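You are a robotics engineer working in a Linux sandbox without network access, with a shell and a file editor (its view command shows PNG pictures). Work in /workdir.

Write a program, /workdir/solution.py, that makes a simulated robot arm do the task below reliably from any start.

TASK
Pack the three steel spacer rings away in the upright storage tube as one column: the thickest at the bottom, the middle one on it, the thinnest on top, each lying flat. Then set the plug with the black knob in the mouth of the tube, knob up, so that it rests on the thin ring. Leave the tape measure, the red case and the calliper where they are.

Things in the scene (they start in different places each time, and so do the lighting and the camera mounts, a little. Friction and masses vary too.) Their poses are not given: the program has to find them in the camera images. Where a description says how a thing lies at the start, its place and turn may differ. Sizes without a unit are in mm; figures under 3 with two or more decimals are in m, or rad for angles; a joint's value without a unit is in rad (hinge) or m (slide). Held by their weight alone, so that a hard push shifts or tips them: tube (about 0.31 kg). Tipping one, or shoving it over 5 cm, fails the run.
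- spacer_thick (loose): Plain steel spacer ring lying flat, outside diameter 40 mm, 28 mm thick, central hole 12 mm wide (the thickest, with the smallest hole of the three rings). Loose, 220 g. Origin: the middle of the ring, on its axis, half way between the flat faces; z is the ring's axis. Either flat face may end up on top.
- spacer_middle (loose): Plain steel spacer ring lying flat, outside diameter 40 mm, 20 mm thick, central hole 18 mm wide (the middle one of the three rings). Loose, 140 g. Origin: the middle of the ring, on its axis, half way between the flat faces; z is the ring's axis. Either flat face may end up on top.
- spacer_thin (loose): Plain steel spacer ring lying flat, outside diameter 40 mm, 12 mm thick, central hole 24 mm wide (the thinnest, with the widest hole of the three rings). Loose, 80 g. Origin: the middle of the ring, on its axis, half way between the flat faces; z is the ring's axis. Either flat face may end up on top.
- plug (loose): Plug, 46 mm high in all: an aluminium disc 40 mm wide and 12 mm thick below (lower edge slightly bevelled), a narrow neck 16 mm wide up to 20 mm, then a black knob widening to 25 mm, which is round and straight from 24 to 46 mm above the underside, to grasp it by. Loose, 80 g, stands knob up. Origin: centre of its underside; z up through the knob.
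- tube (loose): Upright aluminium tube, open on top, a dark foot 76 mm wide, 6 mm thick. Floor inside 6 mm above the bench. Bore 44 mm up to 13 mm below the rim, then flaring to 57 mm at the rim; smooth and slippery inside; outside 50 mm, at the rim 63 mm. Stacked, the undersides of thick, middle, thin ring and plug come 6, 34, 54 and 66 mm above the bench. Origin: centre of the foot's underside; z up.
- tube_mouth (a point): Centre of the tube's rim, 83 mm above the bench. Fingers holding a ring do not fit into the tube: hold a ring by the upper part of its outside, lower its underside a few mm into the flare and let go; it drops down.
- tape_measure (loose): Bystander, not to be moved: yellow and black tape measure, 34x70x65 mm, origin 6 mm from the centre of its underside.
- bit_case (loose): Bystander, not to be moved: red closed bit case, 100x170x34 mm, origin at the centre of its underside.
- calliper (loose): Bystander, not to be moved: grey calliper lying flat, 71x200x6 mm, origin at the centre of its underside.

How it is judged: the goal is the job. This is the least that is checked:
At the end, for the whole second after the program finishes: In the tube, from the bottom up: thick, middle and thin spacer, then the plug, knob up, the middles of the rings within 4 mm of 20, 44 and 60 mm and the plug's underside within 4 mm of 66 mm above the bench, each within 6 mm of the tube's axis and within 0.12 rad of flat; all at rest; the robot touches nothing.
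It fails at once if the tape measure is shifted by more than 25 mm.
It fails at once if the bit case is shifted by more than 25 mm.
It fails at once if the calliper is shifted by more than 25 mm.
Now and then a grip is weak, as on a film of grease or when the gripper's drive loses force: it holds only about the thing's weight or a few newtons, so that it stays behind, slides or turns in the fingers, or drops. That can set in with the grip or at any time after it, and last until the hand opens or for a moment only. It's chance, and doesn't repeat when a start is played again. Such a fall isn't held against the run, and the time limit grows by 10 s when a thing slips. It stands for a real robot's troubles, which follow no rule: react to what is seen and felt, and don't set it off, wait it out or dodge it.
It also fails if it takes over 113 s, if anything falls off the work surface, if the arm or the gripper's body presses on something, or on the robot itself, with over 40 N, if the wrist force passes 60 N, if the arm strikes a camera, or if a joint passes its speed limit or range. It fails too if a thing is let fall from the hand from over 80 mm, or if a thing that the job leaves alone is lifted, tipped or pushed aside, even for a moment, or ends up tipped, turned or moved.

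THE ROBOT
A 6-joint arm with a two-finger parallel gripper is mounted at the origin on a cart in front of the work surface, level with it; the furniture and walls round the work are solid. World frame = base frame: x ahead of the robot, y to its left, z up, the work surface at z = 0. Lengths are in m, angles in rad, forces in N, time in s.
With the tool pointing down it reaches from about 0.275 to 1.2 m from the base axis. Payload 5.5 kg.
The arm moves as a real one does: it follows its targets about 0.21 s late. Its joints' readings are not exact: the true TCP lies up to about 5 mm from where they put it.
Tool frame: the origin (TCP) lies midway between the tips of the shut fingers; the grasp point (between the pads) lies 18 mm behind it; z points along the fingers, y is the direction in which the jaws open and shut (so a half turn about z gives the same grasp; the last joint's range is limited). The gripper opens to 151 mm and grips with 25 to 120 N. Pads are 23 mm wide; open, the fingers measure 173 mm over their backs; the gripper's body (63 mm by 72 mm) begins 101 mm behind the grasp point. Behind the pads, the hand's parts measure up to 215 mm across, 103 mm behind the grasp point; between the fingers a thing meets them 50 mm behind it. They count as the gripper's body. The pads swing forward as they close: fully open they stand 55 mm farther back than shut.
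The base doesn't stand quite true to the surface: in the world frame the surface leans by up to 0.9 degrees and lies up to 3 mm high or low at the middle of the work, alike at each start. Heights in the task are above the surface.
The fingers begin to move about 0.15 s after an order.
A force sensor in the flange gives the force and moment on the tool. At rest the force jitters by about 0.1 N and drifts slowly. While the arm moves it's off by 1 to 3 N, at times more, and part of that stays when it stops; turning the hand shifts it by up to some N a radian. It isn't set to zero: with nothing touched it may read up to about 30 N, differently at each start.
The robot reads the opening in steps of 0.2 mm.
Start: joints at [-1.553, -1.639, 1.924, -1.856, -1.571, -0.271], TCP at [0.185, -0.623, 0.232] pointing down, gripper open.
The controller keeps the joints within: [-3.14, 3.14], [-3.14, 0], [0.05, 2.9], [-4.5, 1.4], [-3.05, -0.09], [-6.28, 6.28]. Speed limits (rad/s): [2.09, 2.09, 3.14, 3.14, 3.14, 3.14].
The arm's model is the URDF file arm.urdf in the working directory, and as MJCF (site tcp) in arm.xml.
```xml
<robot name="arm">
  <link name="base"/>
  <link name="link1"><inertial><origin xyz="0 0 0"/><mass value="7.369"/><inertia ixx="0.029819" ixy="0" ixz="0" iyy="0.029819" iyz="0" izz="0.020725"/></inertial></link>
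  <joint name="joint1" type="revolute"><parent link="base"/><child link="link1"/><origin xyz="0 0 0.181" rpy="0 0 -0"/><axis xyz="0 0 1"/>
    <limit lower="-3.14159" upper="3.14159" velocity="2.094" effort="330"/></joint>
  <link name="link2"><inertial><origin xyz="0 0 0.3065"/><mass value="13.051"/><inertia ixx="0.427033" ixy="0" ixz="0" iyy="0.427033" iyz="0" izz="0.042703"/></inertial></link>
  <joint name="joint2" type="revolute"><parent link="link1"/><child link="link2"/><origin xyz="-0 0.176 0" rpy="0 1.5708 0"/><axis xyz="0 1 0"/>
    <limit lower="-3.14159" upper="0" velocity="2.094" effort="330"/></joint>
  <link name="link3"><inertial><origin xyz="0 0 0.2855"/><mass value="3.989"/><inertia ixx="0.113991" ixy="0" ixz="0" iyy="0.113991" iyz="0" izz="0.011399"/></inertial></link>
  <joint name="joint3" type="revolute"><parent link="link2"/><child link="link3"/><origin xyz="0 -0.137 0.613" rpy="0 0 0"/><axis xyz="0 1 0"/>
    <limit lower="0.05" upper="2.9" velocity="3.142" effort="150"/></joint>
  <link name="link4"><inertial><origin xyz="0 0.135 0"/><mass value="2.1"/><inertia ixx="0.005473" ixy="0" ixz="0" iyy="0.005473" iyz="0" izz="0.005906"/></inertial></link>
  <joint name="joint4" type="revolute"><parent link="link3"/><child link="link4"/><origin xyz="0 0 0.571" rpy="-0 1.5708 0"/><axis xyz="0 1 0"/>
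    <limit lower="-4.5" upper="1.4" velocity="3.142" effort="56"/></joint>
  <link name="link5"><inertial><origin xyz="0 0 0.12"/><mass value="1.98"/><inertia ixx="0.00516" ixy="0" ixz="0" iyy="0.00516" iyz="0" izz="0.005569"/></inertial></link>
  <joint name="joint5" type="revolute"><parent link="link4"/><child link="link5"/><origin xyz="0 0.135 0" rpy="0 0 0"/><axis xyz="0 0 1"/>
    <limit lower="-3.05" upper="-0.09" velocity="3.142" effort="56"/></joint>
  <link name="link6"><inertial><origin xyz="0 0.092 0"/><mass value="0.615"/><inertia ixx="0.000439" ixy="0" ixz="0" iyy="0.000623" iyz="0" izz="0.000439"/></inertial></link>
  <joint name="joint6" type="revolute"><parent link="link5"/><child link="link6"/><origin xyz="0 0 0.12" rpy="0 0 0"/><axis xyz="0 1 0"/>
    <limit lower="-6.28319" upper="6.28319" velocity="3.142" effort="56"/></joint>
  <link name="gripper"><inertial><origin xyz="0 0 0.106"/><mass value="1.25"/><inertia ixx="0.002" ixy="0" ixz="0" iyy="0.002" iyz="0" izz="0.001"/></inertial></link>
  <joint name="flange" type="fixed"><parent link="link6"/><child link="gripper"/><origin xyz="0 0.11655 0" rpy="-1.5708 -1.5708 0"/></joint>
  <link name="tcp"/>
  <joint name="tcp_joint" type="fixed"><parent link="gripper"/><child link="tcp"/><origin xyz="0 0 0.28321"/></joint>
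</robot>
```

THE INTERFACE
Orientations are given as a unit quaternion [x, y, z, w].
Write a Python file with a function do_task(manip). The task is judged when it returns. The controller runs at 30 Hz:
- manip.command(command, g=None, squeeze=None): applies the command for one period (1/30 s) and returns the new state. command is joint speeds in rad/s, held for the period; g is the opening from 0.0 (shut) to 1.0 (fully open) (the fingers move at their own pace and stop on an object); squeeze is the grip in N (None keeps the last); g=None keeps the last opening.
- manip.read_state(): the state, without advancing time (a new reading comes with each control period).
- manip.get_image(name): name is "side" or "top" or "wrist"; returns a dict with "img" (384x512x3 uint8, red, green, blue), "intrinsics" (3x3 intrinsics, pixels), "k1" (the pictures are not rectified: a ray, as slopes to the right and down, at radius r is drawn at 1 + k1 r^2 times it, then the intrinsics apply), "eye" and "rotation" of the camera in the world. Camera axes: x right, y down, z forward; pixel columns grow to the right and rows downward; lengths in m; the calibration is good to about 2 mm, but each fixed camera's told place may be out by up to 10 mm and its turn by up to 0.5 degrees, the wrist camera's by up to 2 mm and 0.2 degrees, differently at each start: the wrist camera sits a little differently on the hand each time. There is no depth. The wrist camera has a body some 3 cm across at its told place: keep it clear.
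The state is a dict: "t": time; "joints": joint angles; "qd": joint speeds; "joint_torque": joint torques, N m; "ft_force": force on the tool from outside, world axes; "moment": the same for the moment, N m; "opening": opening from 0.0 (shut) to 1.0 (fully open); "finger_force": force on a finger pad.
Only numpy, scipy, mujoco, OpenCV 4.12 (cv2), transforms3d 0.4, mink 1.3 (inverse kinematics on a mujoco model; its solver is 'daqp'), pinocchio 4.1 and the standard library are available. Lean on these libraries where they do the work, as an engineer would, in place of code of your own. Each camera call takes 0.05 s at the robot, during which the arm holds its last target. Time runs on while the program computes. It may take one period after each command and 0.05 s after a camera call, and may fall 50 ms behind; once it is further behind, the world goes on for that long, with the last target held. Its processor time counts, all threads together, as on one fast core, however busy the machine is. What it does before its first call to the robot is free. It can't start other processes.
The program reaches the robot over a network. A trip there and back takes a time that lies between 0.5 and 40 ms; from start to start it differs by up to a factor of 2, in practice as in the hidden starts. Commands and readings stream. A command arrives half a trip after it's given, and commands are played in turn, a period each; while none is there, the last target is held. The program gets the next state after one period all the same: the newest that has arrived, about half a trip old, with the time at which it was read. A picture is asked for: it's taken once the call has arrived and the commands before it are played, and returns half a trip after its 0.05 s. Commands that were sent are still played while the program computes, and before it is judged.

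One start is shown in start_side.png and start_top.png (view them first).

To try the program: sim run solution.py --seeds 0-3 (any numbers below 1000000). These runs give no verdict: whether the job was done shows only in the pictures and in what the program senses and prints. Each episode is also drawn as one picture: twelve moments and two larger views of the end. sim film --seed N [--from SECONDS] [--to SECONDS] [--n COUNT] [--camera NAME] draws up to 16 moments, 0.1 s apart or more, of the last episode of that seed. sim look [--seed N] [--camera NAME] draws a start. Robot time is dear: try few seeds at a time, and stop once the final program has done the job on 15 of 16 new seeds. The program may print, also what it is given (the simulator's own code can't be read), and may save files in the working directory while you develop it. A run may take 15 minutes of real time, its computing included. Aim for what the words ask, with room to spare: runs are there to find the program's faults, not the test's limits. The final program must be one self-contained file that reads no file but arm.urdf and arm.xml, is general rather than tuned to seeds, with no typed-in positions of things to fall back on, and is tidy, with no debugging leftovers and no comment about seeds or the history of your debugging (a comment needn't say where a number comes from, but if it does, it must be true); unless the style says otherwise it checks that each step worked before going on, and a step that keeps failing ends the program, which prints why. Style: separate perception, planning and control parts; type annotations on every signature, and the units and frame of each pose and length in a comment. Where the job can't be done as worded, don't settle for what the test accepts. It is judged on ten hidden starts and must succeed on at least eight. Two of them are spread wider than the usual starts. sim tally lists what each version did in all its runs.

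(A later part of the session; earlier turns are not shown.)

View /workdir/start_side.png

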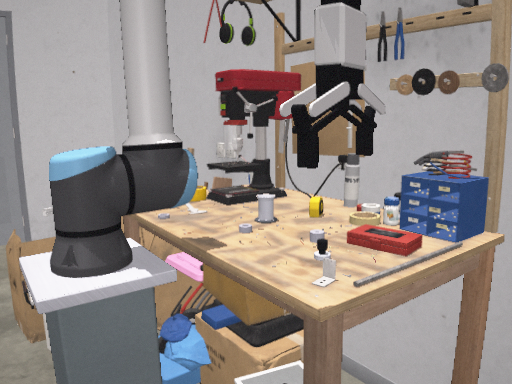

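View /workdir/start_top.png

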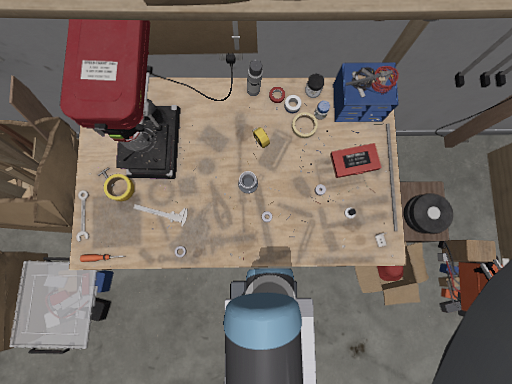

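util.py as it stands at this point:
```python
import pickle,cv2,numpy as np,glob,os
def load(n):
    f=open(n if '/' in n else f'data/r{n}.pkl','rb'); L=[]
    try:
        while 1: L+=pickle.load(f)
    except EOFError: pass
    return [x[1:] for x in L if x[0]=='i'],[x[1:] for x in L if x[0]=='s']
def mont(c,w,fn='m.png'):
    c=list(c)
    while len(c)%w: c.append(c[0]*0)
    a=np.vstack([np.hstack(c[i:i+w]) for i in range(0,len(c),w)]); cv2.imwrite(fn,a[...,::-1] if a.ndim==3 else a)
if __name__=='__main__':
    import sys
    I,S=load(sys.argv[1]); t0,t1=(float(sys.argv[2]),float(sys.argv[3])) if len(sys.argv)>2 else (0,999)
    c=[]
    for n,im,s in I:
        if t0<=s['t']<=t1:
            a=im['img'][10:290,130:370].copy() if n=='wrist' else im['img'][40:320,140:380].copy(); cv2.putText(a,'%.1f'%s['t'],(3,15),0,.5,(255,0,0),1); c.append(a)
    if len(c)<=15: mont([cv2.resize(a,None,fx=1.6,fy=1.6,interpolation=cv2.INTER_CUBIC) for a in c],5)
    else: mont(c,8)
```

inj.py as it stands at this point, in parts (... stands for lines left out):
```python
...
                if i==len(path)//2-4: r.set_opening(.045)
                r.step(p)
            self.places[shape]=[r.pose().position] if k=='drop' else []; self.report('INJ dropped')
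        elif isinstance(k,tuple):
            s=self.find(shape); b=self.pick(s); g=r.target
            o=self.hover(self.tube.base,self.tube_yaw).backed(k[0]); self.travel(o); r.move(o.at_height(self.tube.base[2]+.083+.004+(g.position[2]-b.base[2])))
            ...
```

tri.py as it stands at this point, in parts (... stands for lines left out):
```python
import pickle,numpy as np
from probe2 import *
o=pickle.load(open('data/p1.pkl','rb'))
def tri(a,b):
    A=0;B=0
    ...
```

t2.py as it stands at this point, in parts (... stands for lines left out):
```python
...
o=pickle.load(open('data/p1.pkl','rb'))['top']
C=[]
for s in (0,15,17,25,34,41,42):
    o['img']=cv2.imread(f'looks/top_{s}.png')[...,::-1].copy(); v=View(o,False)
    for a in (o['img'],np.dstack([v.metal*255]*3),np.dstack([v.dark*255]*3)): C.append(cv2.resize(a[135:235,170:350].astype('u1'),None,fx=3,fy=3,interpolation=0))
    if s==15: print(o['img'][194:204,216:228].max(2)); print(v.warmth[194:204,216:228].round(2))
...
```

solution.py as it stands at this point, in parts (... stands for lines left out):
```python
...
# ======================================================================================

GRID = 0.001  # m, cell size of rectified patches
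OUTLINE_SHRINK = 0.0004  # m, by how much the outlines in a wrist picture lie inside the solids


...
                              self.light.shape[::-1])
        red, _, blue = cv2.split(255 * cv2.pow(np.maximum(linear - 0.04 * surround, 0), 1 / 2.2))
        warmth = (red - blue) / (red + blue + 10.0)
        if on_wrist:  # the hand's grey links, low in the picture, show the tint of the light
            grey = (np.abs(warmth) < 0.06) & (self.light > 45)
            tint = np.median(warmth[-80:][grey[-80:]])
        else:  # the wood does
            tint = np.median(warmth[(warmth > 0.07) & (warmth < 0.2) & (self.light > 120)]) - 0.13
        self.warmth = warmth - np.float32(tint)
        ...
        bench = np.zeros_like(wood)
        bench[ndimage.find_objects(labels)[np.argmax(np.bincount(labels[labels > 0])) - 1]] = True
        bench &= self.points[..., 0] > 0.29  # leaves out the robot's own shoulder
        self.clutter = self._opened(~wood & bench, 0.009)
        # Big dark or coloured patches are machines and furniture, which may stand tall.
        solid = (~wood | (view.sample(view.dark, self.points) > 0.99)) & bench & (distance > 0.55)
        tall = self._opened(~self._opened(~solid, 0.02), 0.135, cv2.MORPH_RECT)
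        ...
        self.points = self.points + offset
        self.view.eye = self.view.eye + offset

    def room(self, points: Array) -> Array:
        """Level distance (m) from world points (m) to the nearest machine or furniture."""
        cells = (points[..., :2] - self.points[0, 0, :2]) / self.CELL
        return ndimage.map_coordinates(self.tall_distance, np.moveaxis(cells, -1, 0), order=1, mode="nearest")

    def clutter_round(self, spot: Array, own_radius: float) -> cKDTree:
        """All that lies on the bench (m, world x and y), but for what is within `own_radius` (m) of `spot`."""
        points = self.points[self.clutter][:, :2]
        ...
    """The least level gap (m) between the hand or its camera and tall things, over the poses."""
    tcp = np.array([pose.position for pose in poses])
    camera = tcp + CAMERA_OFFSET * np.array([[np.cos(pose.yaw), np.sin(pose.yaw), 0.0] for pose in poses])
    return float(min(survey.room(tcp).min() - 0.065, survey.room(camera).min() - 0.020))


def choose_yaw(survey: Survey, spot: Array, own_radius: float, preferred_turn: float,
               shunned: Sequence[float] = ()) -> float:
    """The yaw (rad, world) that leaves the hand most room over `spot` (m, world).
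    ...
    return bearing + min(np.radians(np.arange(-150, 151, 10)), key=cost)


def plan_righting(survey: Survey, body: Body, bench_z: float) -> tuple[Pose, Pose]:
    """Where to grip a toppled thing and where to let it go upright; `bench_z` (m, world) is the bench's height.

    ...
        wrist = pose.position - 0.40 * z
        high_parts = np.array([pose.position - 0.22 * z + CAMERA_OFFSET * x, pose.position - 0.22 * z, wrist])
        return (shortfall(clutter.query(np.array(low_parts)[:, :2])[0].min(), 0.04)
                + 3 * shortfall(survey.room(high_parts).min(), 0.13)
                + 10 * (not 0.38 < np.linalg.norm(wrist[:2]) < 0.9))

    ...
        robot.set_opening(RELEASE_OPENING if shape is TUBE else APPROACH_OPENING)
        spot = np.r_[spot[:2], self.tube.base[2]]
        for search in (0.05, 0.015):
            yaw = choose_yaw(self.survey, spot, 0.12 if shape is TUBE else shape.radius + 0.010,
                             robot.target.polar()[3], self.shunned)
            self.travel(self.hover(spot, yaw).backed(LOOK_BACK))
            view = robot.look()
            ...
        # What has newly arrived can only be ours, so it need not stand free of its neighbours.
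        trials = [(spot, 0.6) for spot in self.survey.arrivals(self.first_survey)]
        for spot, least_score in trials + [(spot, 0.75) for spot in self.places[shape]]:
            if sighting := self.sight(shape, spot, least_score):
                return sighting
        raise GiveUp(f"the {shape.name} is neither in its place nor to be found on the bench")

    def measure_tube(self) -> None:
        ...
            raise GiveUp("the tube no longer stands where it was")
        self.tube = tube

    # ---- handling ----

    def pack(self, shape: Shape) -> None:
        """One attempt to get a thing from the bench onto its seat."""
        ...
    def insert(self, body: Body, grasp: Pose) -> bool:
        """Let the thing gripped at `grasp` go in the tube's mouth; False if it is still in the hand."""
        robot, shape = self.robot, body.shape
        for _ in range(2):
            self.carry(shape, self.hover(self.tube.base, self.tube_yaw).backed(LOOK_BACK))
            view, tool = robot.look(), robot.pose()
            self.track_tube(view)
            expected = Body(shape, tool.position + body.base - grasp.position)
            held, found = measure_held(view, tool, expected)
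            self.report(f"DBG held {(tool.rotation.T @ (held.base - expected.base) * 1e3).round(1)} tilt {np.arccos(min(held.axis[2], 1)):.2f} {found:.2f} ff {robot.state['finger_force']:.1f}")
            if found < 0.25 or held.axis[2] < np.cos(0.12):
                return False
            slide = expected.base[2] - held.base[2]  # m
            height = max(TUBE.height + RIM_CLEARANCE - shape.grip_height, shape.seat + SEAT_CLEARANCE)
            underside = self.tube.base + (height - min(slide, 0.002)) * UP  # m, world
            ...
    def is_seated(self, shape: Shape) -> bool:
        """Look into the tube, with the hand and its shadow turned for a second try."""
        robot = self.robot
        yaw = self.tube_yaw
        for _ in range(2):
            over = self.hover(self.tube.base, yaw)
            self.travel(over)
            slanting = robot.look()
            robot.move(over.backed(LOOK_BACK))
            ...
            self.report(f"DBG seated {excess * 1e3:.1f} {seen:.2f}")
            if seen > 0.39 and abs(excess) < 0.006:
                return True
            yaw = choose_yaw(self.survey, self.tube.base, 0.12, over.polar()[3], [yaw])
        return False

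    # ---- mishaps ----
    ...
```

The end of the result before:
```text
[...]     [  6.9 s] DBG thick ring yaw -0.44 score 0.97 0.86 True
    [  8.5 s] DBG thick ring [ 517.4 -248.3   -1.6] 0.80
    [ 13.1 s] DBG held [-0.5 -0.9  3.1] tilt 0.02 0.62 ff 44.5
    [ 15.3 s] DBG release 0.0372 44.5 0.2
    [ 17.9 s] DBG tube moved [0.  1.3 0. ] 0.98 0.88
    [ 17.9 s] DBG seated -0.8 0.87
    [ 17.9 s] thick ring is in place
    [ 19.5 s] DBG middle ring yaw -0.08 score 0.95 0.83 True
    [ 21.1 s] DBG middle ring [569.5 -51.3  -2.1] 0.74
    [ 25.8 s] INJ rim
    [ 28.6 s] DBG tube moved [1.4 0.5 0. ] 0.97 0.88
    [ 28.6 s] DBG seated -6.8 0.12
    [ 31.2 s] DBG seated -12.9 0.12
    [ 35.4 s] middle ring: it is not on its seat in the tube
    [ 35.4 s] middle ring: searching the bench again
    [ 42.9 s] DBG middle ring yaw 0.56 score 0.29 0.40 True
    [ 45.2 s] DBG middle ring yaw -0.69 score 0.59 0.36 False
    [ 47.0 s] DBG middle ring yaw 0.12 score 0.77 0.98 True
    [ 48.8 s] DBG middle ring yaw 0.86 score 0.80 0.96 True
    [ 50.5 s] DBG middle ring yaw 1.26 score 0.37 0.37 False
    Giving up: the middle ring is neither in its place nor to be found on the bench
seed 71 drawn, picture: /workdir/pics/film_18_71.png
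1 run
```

```bash
cd /workdir; python util.py 30011007 25 60; sim film --seed 71 --from 25.2 --to 27.6 --n 12 --camera wrist
```

View /workdir/m.png

View /workdir/pics/film_18_71.png

```text
picture: /workdir/pics/part_1_71.png
```

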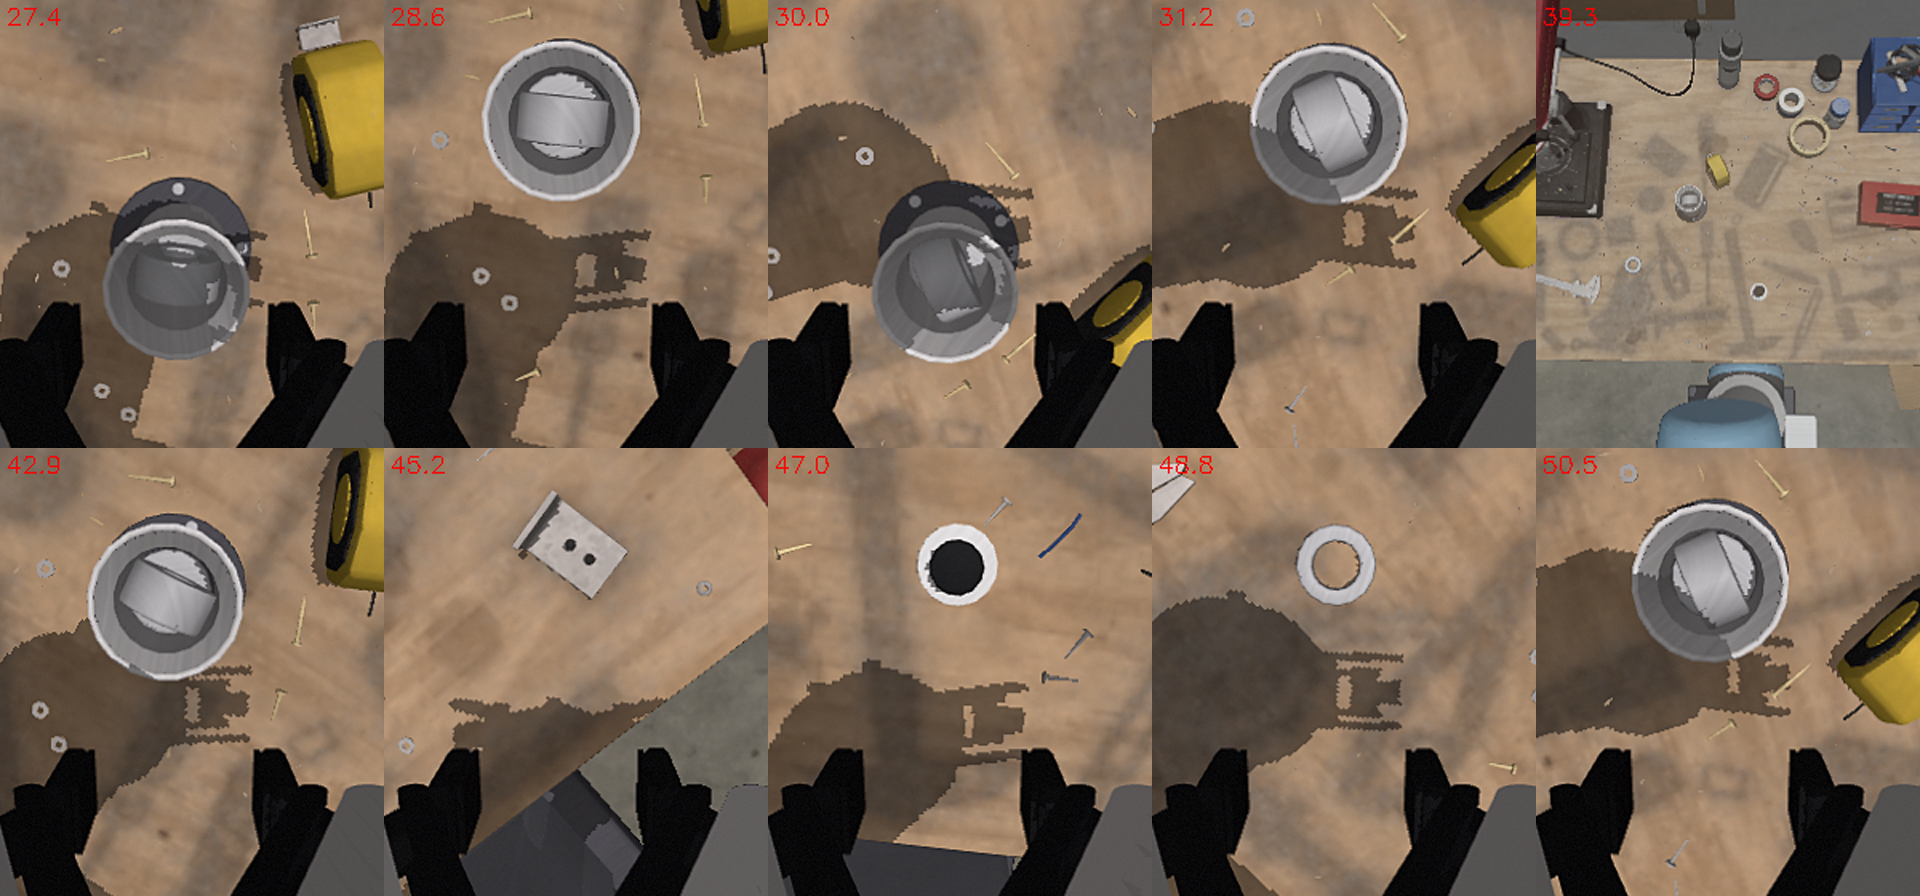

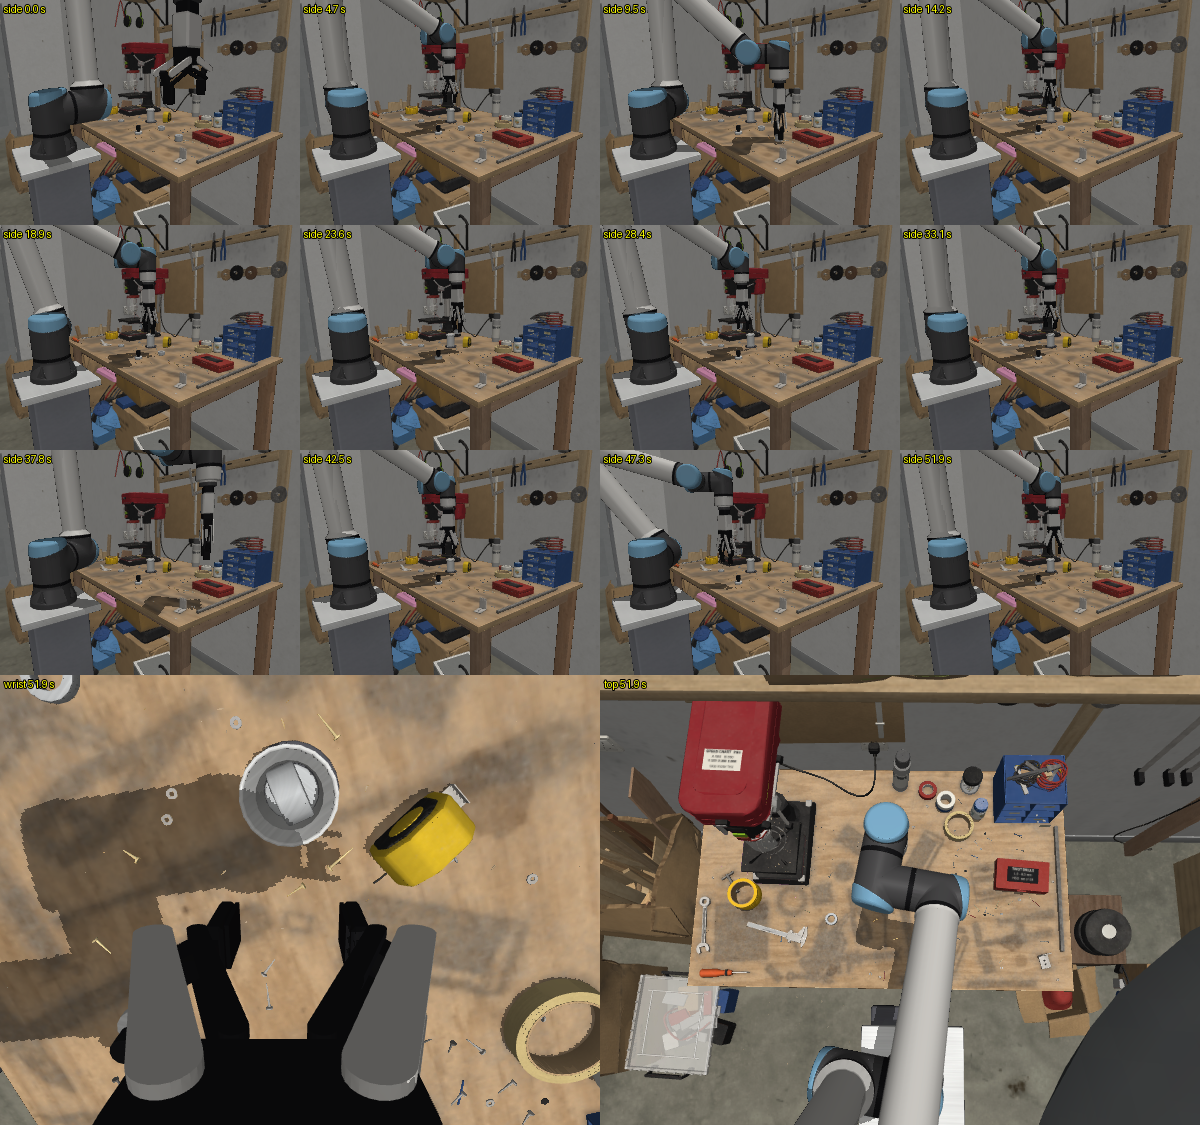

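```bash
cd /workdir; python - <<'E'
s=open('solution.py').read()
s=s.replace('''            if sighting := self.sight(shape, spot, least_score):
                return sighting
''','''            in_tube = shape is not TUBE and np.linalg.norm(spot[:2] - self.tube.base[:2]) < 0.035
            if not in_tube and (sighting := self.sight(shape, spot, least_score)):
                return sighting
''')
open('solution.py','w').write(s)
t=open('inj.py').read()
t=t.replace("        elif isinstance(k,tuple):","""        elif k=='blind':
            mh=solution.measure_held; solution.measure_held=lambda v,t,e:(e,0.)
            try: return super().pack(shape)
            finally: solution.measure_held=mh
        elif isinstance(k,tuple):""")
open('inj.py','w').write(t)
E
echo "{'thick ring':'blind','thin ring':(0.019,)}" > plan.txt; sim run inj.py --seeds 109 | cut -c1-230 | grep -v "DBG tube moved \[ *-\?0\.[0-9]* *-\?0\."; python util.py $(ls -t data/r*.pkl | head -1) 45 100
```

View /workdir/m.png

```text
seed 109: ran (74.2 s, 0.58 s of it while the program computed)
  peaks (forces smoothed over 0.04 s; joint_speed as a share of its limit): {'wrist_N': 12.28, 'joint_speed': 0.59}
  printed:
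    rec 31490310
    [  4.0 s] DBG tube yaw 0.83 score 0.96 0.00 True
    [  5.3 s] DBG tube [333.4 373.9  -2. ] 0.74
    [  7.6 s] DBG thick ring yaw -0.39 score 0.97 0.85 True
    [  9.3 s] DBG thick ring [ 4.708e+02 -2.036e+02 -4.000e-01] 0.86
    [ 14.6 s] DBG held [0. 0. 0.] tilt 0.00 0.00 ff 40.9
    [ 20.2 s] thick ring: it shifted in the fingers and was put back
    [ 21.7 s] DBG thick ring yaw -0.41 score 0.98 0.85 True
    [ 23.3 s] DBG thick ring [ 468.2 -196.    -0.9] 0.77
    [ 28.6 s] DBG held [ 0.4  1.2 -2.7] tilt 0.02 0.31 ff 40.9
    [ 30.8 s] DBG release 0.0374 40.9 0.3
    [ 33.4 s] DBG tube moved [-3.1 -0.6  0. ] 0.98 0.89
    [ 33.4 s] DBG seated -0.2 0.87
    [ 33.4 s] thick ring is in place
    [ 35.6 s] DBG middle ring yaw 0.05 score 0.94 0.82 True
    [ 37.2 s] DBG middle ring [657.6  28.4  -1.9] 0.62
    [ 41.8 s] DBG held [ 0.1  1.1 -1.6] tilt 0.01 0.25 ff 40.8
    [ 44.2 s] DBG release 0.0370 40.8 0.3
    [ 46.7 s] DBG seated 1.4 0.58
    [ 46.7 s] middle ring is in place
    [ 48.9 s] DBG thin ring yaw -0.07 score 0.92 0.60 True
    [ 50.6 s] DBG thin ring [578.7 -48.5  -1. ] 0.65
    [ 55.8 s] INJ rim
    [ 58.6 s] DBG seated -1.0 0.55
    [ 58.6 s] thin ring is in place
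    [ 61.4 s] DBG plug yaw -0.13 score 0.98 0.00 True
    [ 62.9 s] DBG plug [ 7.088e+02 -9.980e+01 -3.000e-01] 0.73
    [ 68.0 s] DBG held [ 0.3  1.2 -1.1] tilt 0.01 0.36 ff 25.0
    [ 70.2 s] DBG release 0.0230 25.0 0.3
    [ 72.8 s] DBG seated -1.6 0.75
    [ 72.8 s] plug is in place
seed 109 drawn, picture: /workdir/pics/film_19_109.png
1 run
```

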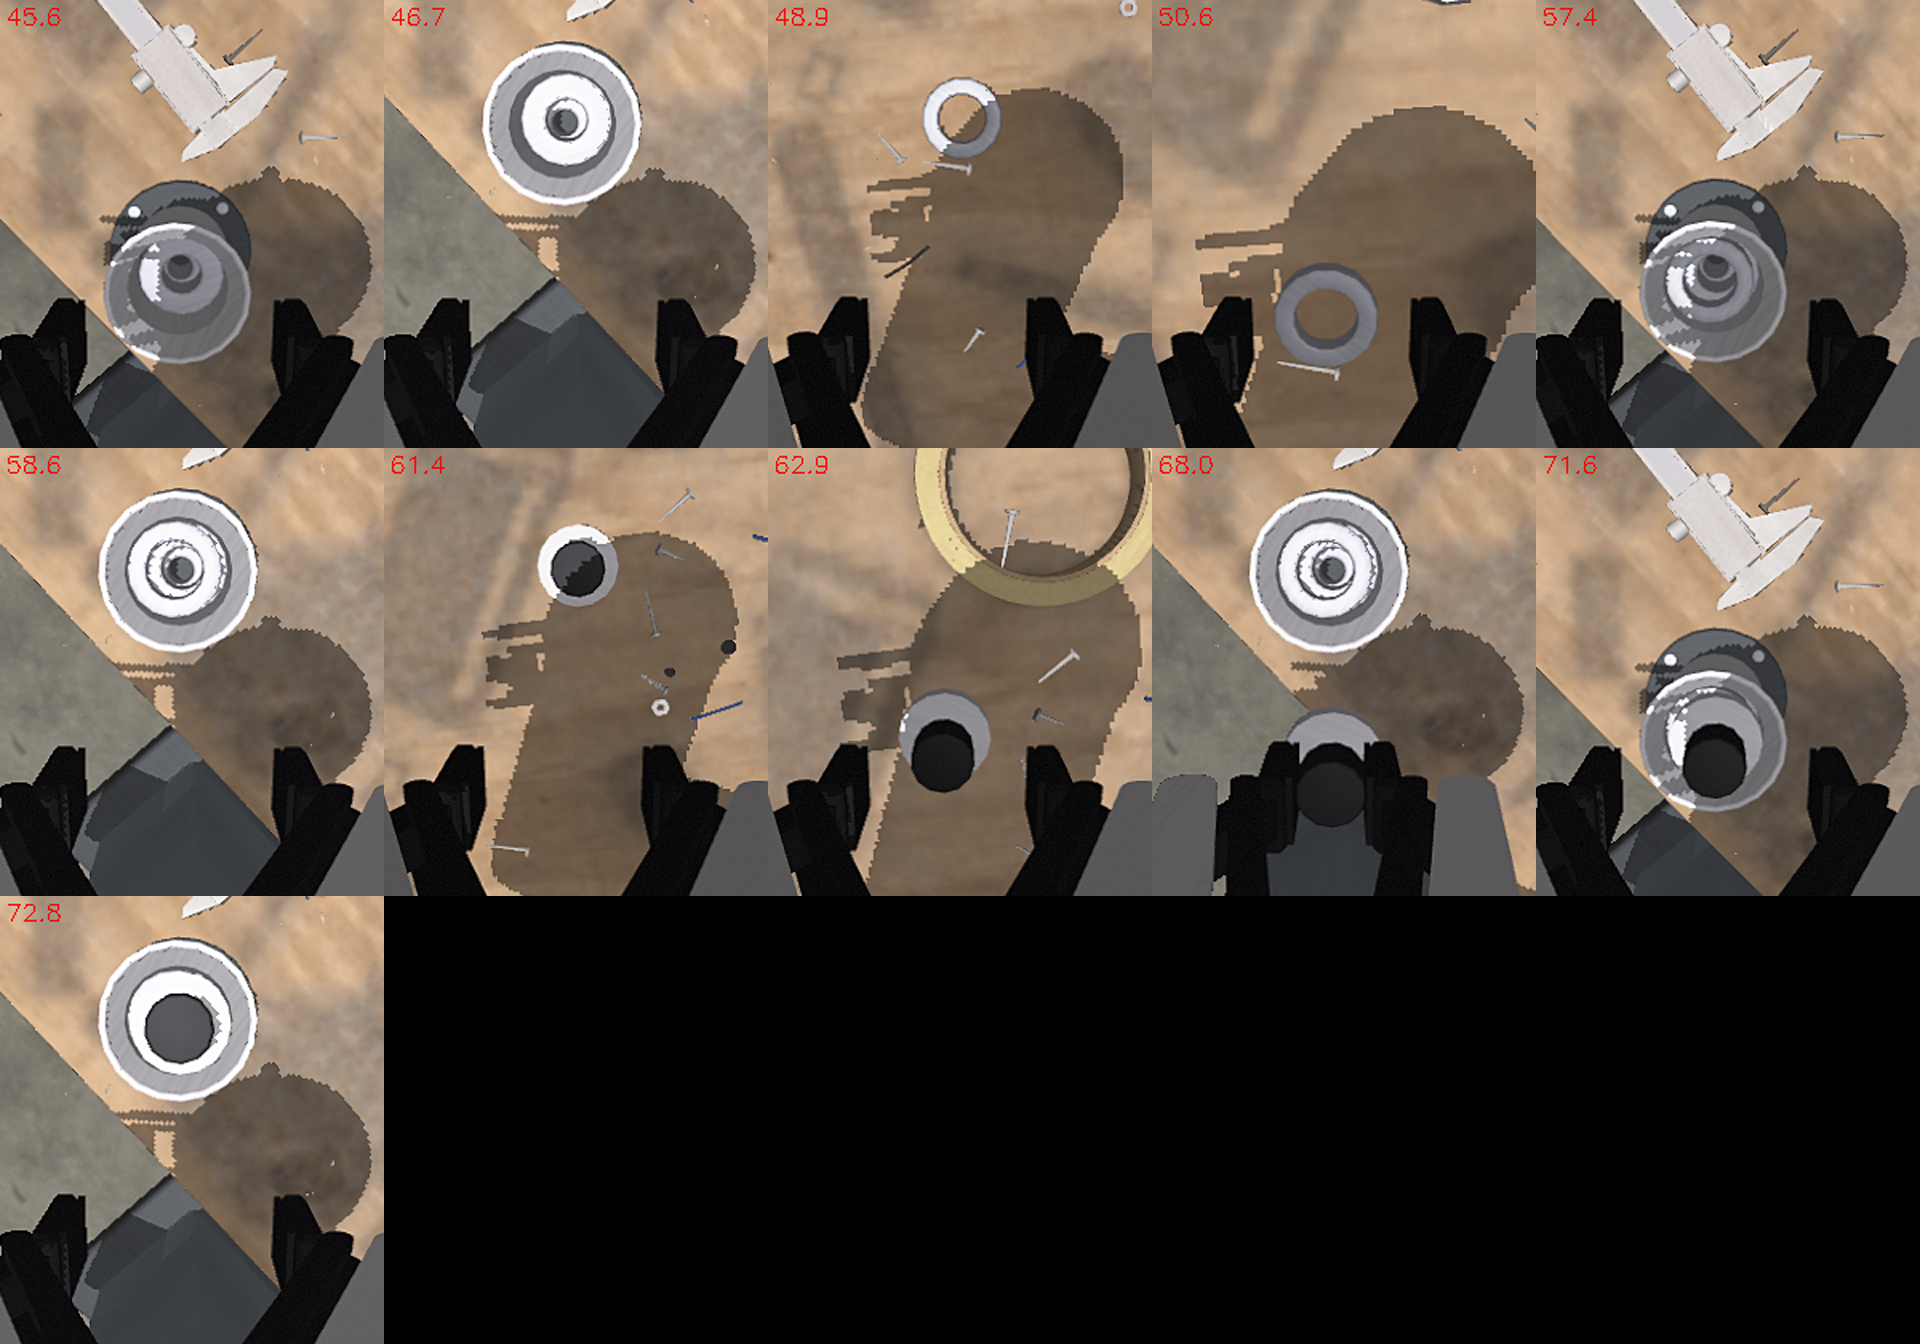

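```bash
cd /workdir; python - <<'E'
s=open('solution.py').read()
s=s.replace('''        if on_wrist:  # the hand's grey links, low in the picture, show the tint of the light
            grey = (np.abs(warmth) < 0.06) & (self.light > 45)
            tint = np.median(warmth[-80:][grey[-80:]])
''','''        if on_wrist:  # the hand's grey links show the tint of the light
            tint = np.median(warmth[LINK_ROWS, LINK_COLUMNS])
''')
s=s.replace("OUTLINE_SHRINK = ","LINK_ROWS, LINK_COLUMNS = slice(325, 360), np.r_[105:145, 320:360]  # wrist pixels on the fingers' links\nOUTLINE_SHRINK = ",1)
s=s.replace('''        self.clutter = self._opened(~wood & bench, 0.009)
''','''        red, green, blue = cv2.split(view.sample(view.rgb, self.points))
        yellow = (red - green < 0.28 * (red - blue)) & (warmth > 0.1)
        self.clutter = self._opened((~wood | yellow) & bench, 0.009)
        self.edge_distance = ndimage.distance_transform_edt(bench) * self.CELL  # m
''')
a=s.index("    def room(self"); b=s.index("    def clutter_round")
s=s[:a]+'''    def _at(self, values: Array, points: Array) -> Array:
        """A map's values at (n, 3) world points (m)."""
        cells = (points[:, :2] - self.points[0, 0, :2]) / self.CELL
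        return ndimage.map_coordinates(values, cells.T, order=1, mode="nearest")

    def room(self, points: Array) -> float:
        """The least level distance (m) from world points (m) to a machine or furniture."""
        return float(self._at(self.tall_distance, points).min())

    def margin(self, points: Array) -> float:
        """The least level distance (m) from world points (m) to the bench's edge; 0 beyond it."""
        return float(self._at(self.edge_distance, points).min())

'''+s[b:]
s=s.replace("float(min(survey.room(tcp).min() - 0.065, survey.room(camera).min() - 0.020))","min(survey.room(tcp) - 0.065, survey.room(camera) - 0.020)").replace("survey.room(high_parts).min()","survey.room(high_parts)")
a=s.index("def choose_yaw"); b=s.index("def plan_righting")
s=s[:a]+'''def choose_yaw(survey: Survey, shape: Shape, spot: Array, preferred_turn: float, shunned: Sequence[float]) -> float:
    """The yaw (rad, world) that leaves the hand most room to work on a thing at `spot` (m, world).

    `preferred_turn` (rad) is the yaw off the bearing to stay close to; `shunned` are yaws
    (rad, world) that have failed.
    """
    # Each probe: tool x and y (m), the free room wanted there (m), and a weight.
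    if shape is TUBE:  # the hand pauses behind it with its load, which needs bare bench below and behind it
        clutter = survey.clutter_round(spot, 0.06)
        probes = [(-LOOK_BACK, 0.0, 0.035, 1.0), (-LOOK_BACK - 0.04, 0.0, 0.045, 1.0)]
    else:  # fingertips, knuckles, and the camera's line of sight
        clutter = survey.clutter_round(spot, shape.radius + 0.010)
        probes = [(0.0, 0.034, 0.035, 6.0), (0.0, -0.034, 0.035, 6.0),
                  (0.0, 0.055, 0.040, 2.0), (0.0, -0.055, 0.040, 2.0), (0.035, 0.0, 0.030, 1.0)]
    bearing = np.arctan2(spot[1], spot[0])

    def cost(turn: float) -> float:
        pose = Pose(spot, bearing + turn)
        looking = pose.backed(LOOK_BACK)
        total = 0.03 * (turn - preferred_turn) ** 2 + 0.02 * turn**2
        total += sum(np.cos(pose.yaw - yaw) ** 8 for yaw in shunned)
        total += 6.0 * shortfall(hand_room(survey, [pose, looking]), WANTED_ROOM)
        total += 10.0 * (not MIN_REACH < looking.polar()[0] < MAX_REACH)
        if shape is TUBE:
            total += 3.0 * shortfall(survey.margin(pose.backed(LOOK_BACK + 0.04).position[None]), 0.06)
        for x, y, wanted, weight in probes:
            total += weight * shortfall(clutter.query(spot[:2] + pose.rotation[:2, :2] @ [x, y])[0], wanted)
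        return total

    return bearing + min(np.radians(np.arange(-150, 151, 10)), key=cost)


'''+s[b:]
s=s.replace('''choose_yaw(self.survey, spot, 0.12 if shape is TUBE else shape.radius + 0.010,
                             robot.target.polar()[3], self.shunned)''','''choose_yaw(self.survey, shape, spot, robot.target.polar()[3], self.shunned)''')
s=s.replace('''        yaw = self.tube_yaw
        for _ in range(2):
            over = self.hover(self.tube.base, yaw)
''','''        for _ in range(2):
            over = self.hover(self.tube.base, self.tube_yaw)
''').replace("            yaw = choose_yaw(self.survey, self.tube.base, 0.12, over.polar()[3], [yaw])\n","            self.turn_at_tube()\n")
s=s.replace('''            if found < 0.25 or held.axis[2] < np.cos(0.12):
                return False
''','''            if found < 0.3:
                self.turn_at_tube()
                continue
            if held.axis[2] < np.cos(0.12):
                return False
''')
s=s.replace('''    # ---- handling ----
''','''    def turn_at_tube(self) -> None:
        """Work at the tube with another yaw from now on, for another background and other shadows."""
        turn = self.hover(self.tube.base, self.tube_yaw).polar()[3]
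        self.tube_yaw = choose_yaw(self.survey, TUBE, self.tube.base, turn, [self.tube_yaw])

    # ---- handling ----
''')
open('solution.py','w').write(s)
E
cat > t10.py <<'E'
from solution import *
from util import *
import sys
for f in sorted(glob.glob('data/r*.pkl'),key=os.path.getmtime):
    I,S=load(f); a=[]
    for n,im,s in I:
        if n=='wrist':
            p=im['img'][LINK_ROWS,LINK_COLUMNS].astype('f4'); w=(p[...,0]-p[...,2])/(p[...,0]+p[...,2]+10); a.append((np.median(w),np.mean((p.max(2)>35)&(abs(w-np.median(w))<.03))))
    a=np.array(a); print(f,a.min(0).round(3),a.max(0).round(3))
o=pickle.load(open('data/p1.pkl','rb'))['top']
C=[]
for s in (4,5,12,20,23,24,28,33,37,41,50,54,55,67,76,83,89,98,108,109,120,127,129,134):
    o['img']=cv2.imread(f'looks/top_{s}.png')[...,::-1].copy(); S=Survey(View(o,False))
    a=S.view.sample(S.view.rgb,S.points); a[S.clutter]=(0,200,0); a[S.tall_distance==0]=(255,0,0); a[S.edge_distance==0]*=.4; a=np.ascontiguousarray(a)
    P=S.places((TUBE,*LOAD)); px=lambda p:tuple(((p[:2]-S.points[0,0,:2])/S.CELL)[::-1].round().astype(int).tolist())
    for sh in P:
        p=P[sh][0]; y=choose_yaw(S,sh,p,0,[]); R=Pose(p,y).rotation
        if sh is TUBE: cv2.line(a,px(p),px(p-.11*R[:,0]),(255,255,255),1); T=Pose(p,y).backed(.07)
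        else:
            cv2.line(a,px(p-.045*R[:,1]),px(p+.045*R[:,1]),(0,0,255),3)
            for q in plan_path(Pose(p,y),route(S,Pose(p,y),T),.1,1): cv2.circle(a,px(q.position),0,(255,0,255),1)
        cv2.circle(a,px(p+.083*R[:,0]),4,(0,0,0),1)
    C.append(cv2.resize(a[100:340,60:420][::-1,::-1].astype('u1'),None,fx=1.35,fy=1.35))
mont(C,4)
E
python t10.py
```

View /workdir/m.png

```text
data/r33864264.pkl [-0.006  1.   ] [-0.005  1.   ]
data/r31782685.pkl [0.007 0.951] [0.014 0.998]
data/r33255494.pkl [0.024 0.966] [0.032 1.   ]
data/r31644773.pkl [0.017 0.966] [0.023 1.   ]
data/r34238733.pkl [0.014 1.   ] [0.018 1.   ]
data/r31323541.pkl [0.005 1.   ] [0.01 1.  ]
data/r31856900.pkl [0.036 1.   ] [0.041 1.   ]
data/r33812809.pkl [0.014 1.   ] [0.016 1.   ]
data/r33343590.pkl [0.027 0.954] [0.033 1.   ]
data/r30011007.pkl [0.017 1.   ] [0.021 1.   ]
data/r31490310.pkl [0.005 1.   ] [0.006 1.   ]
```

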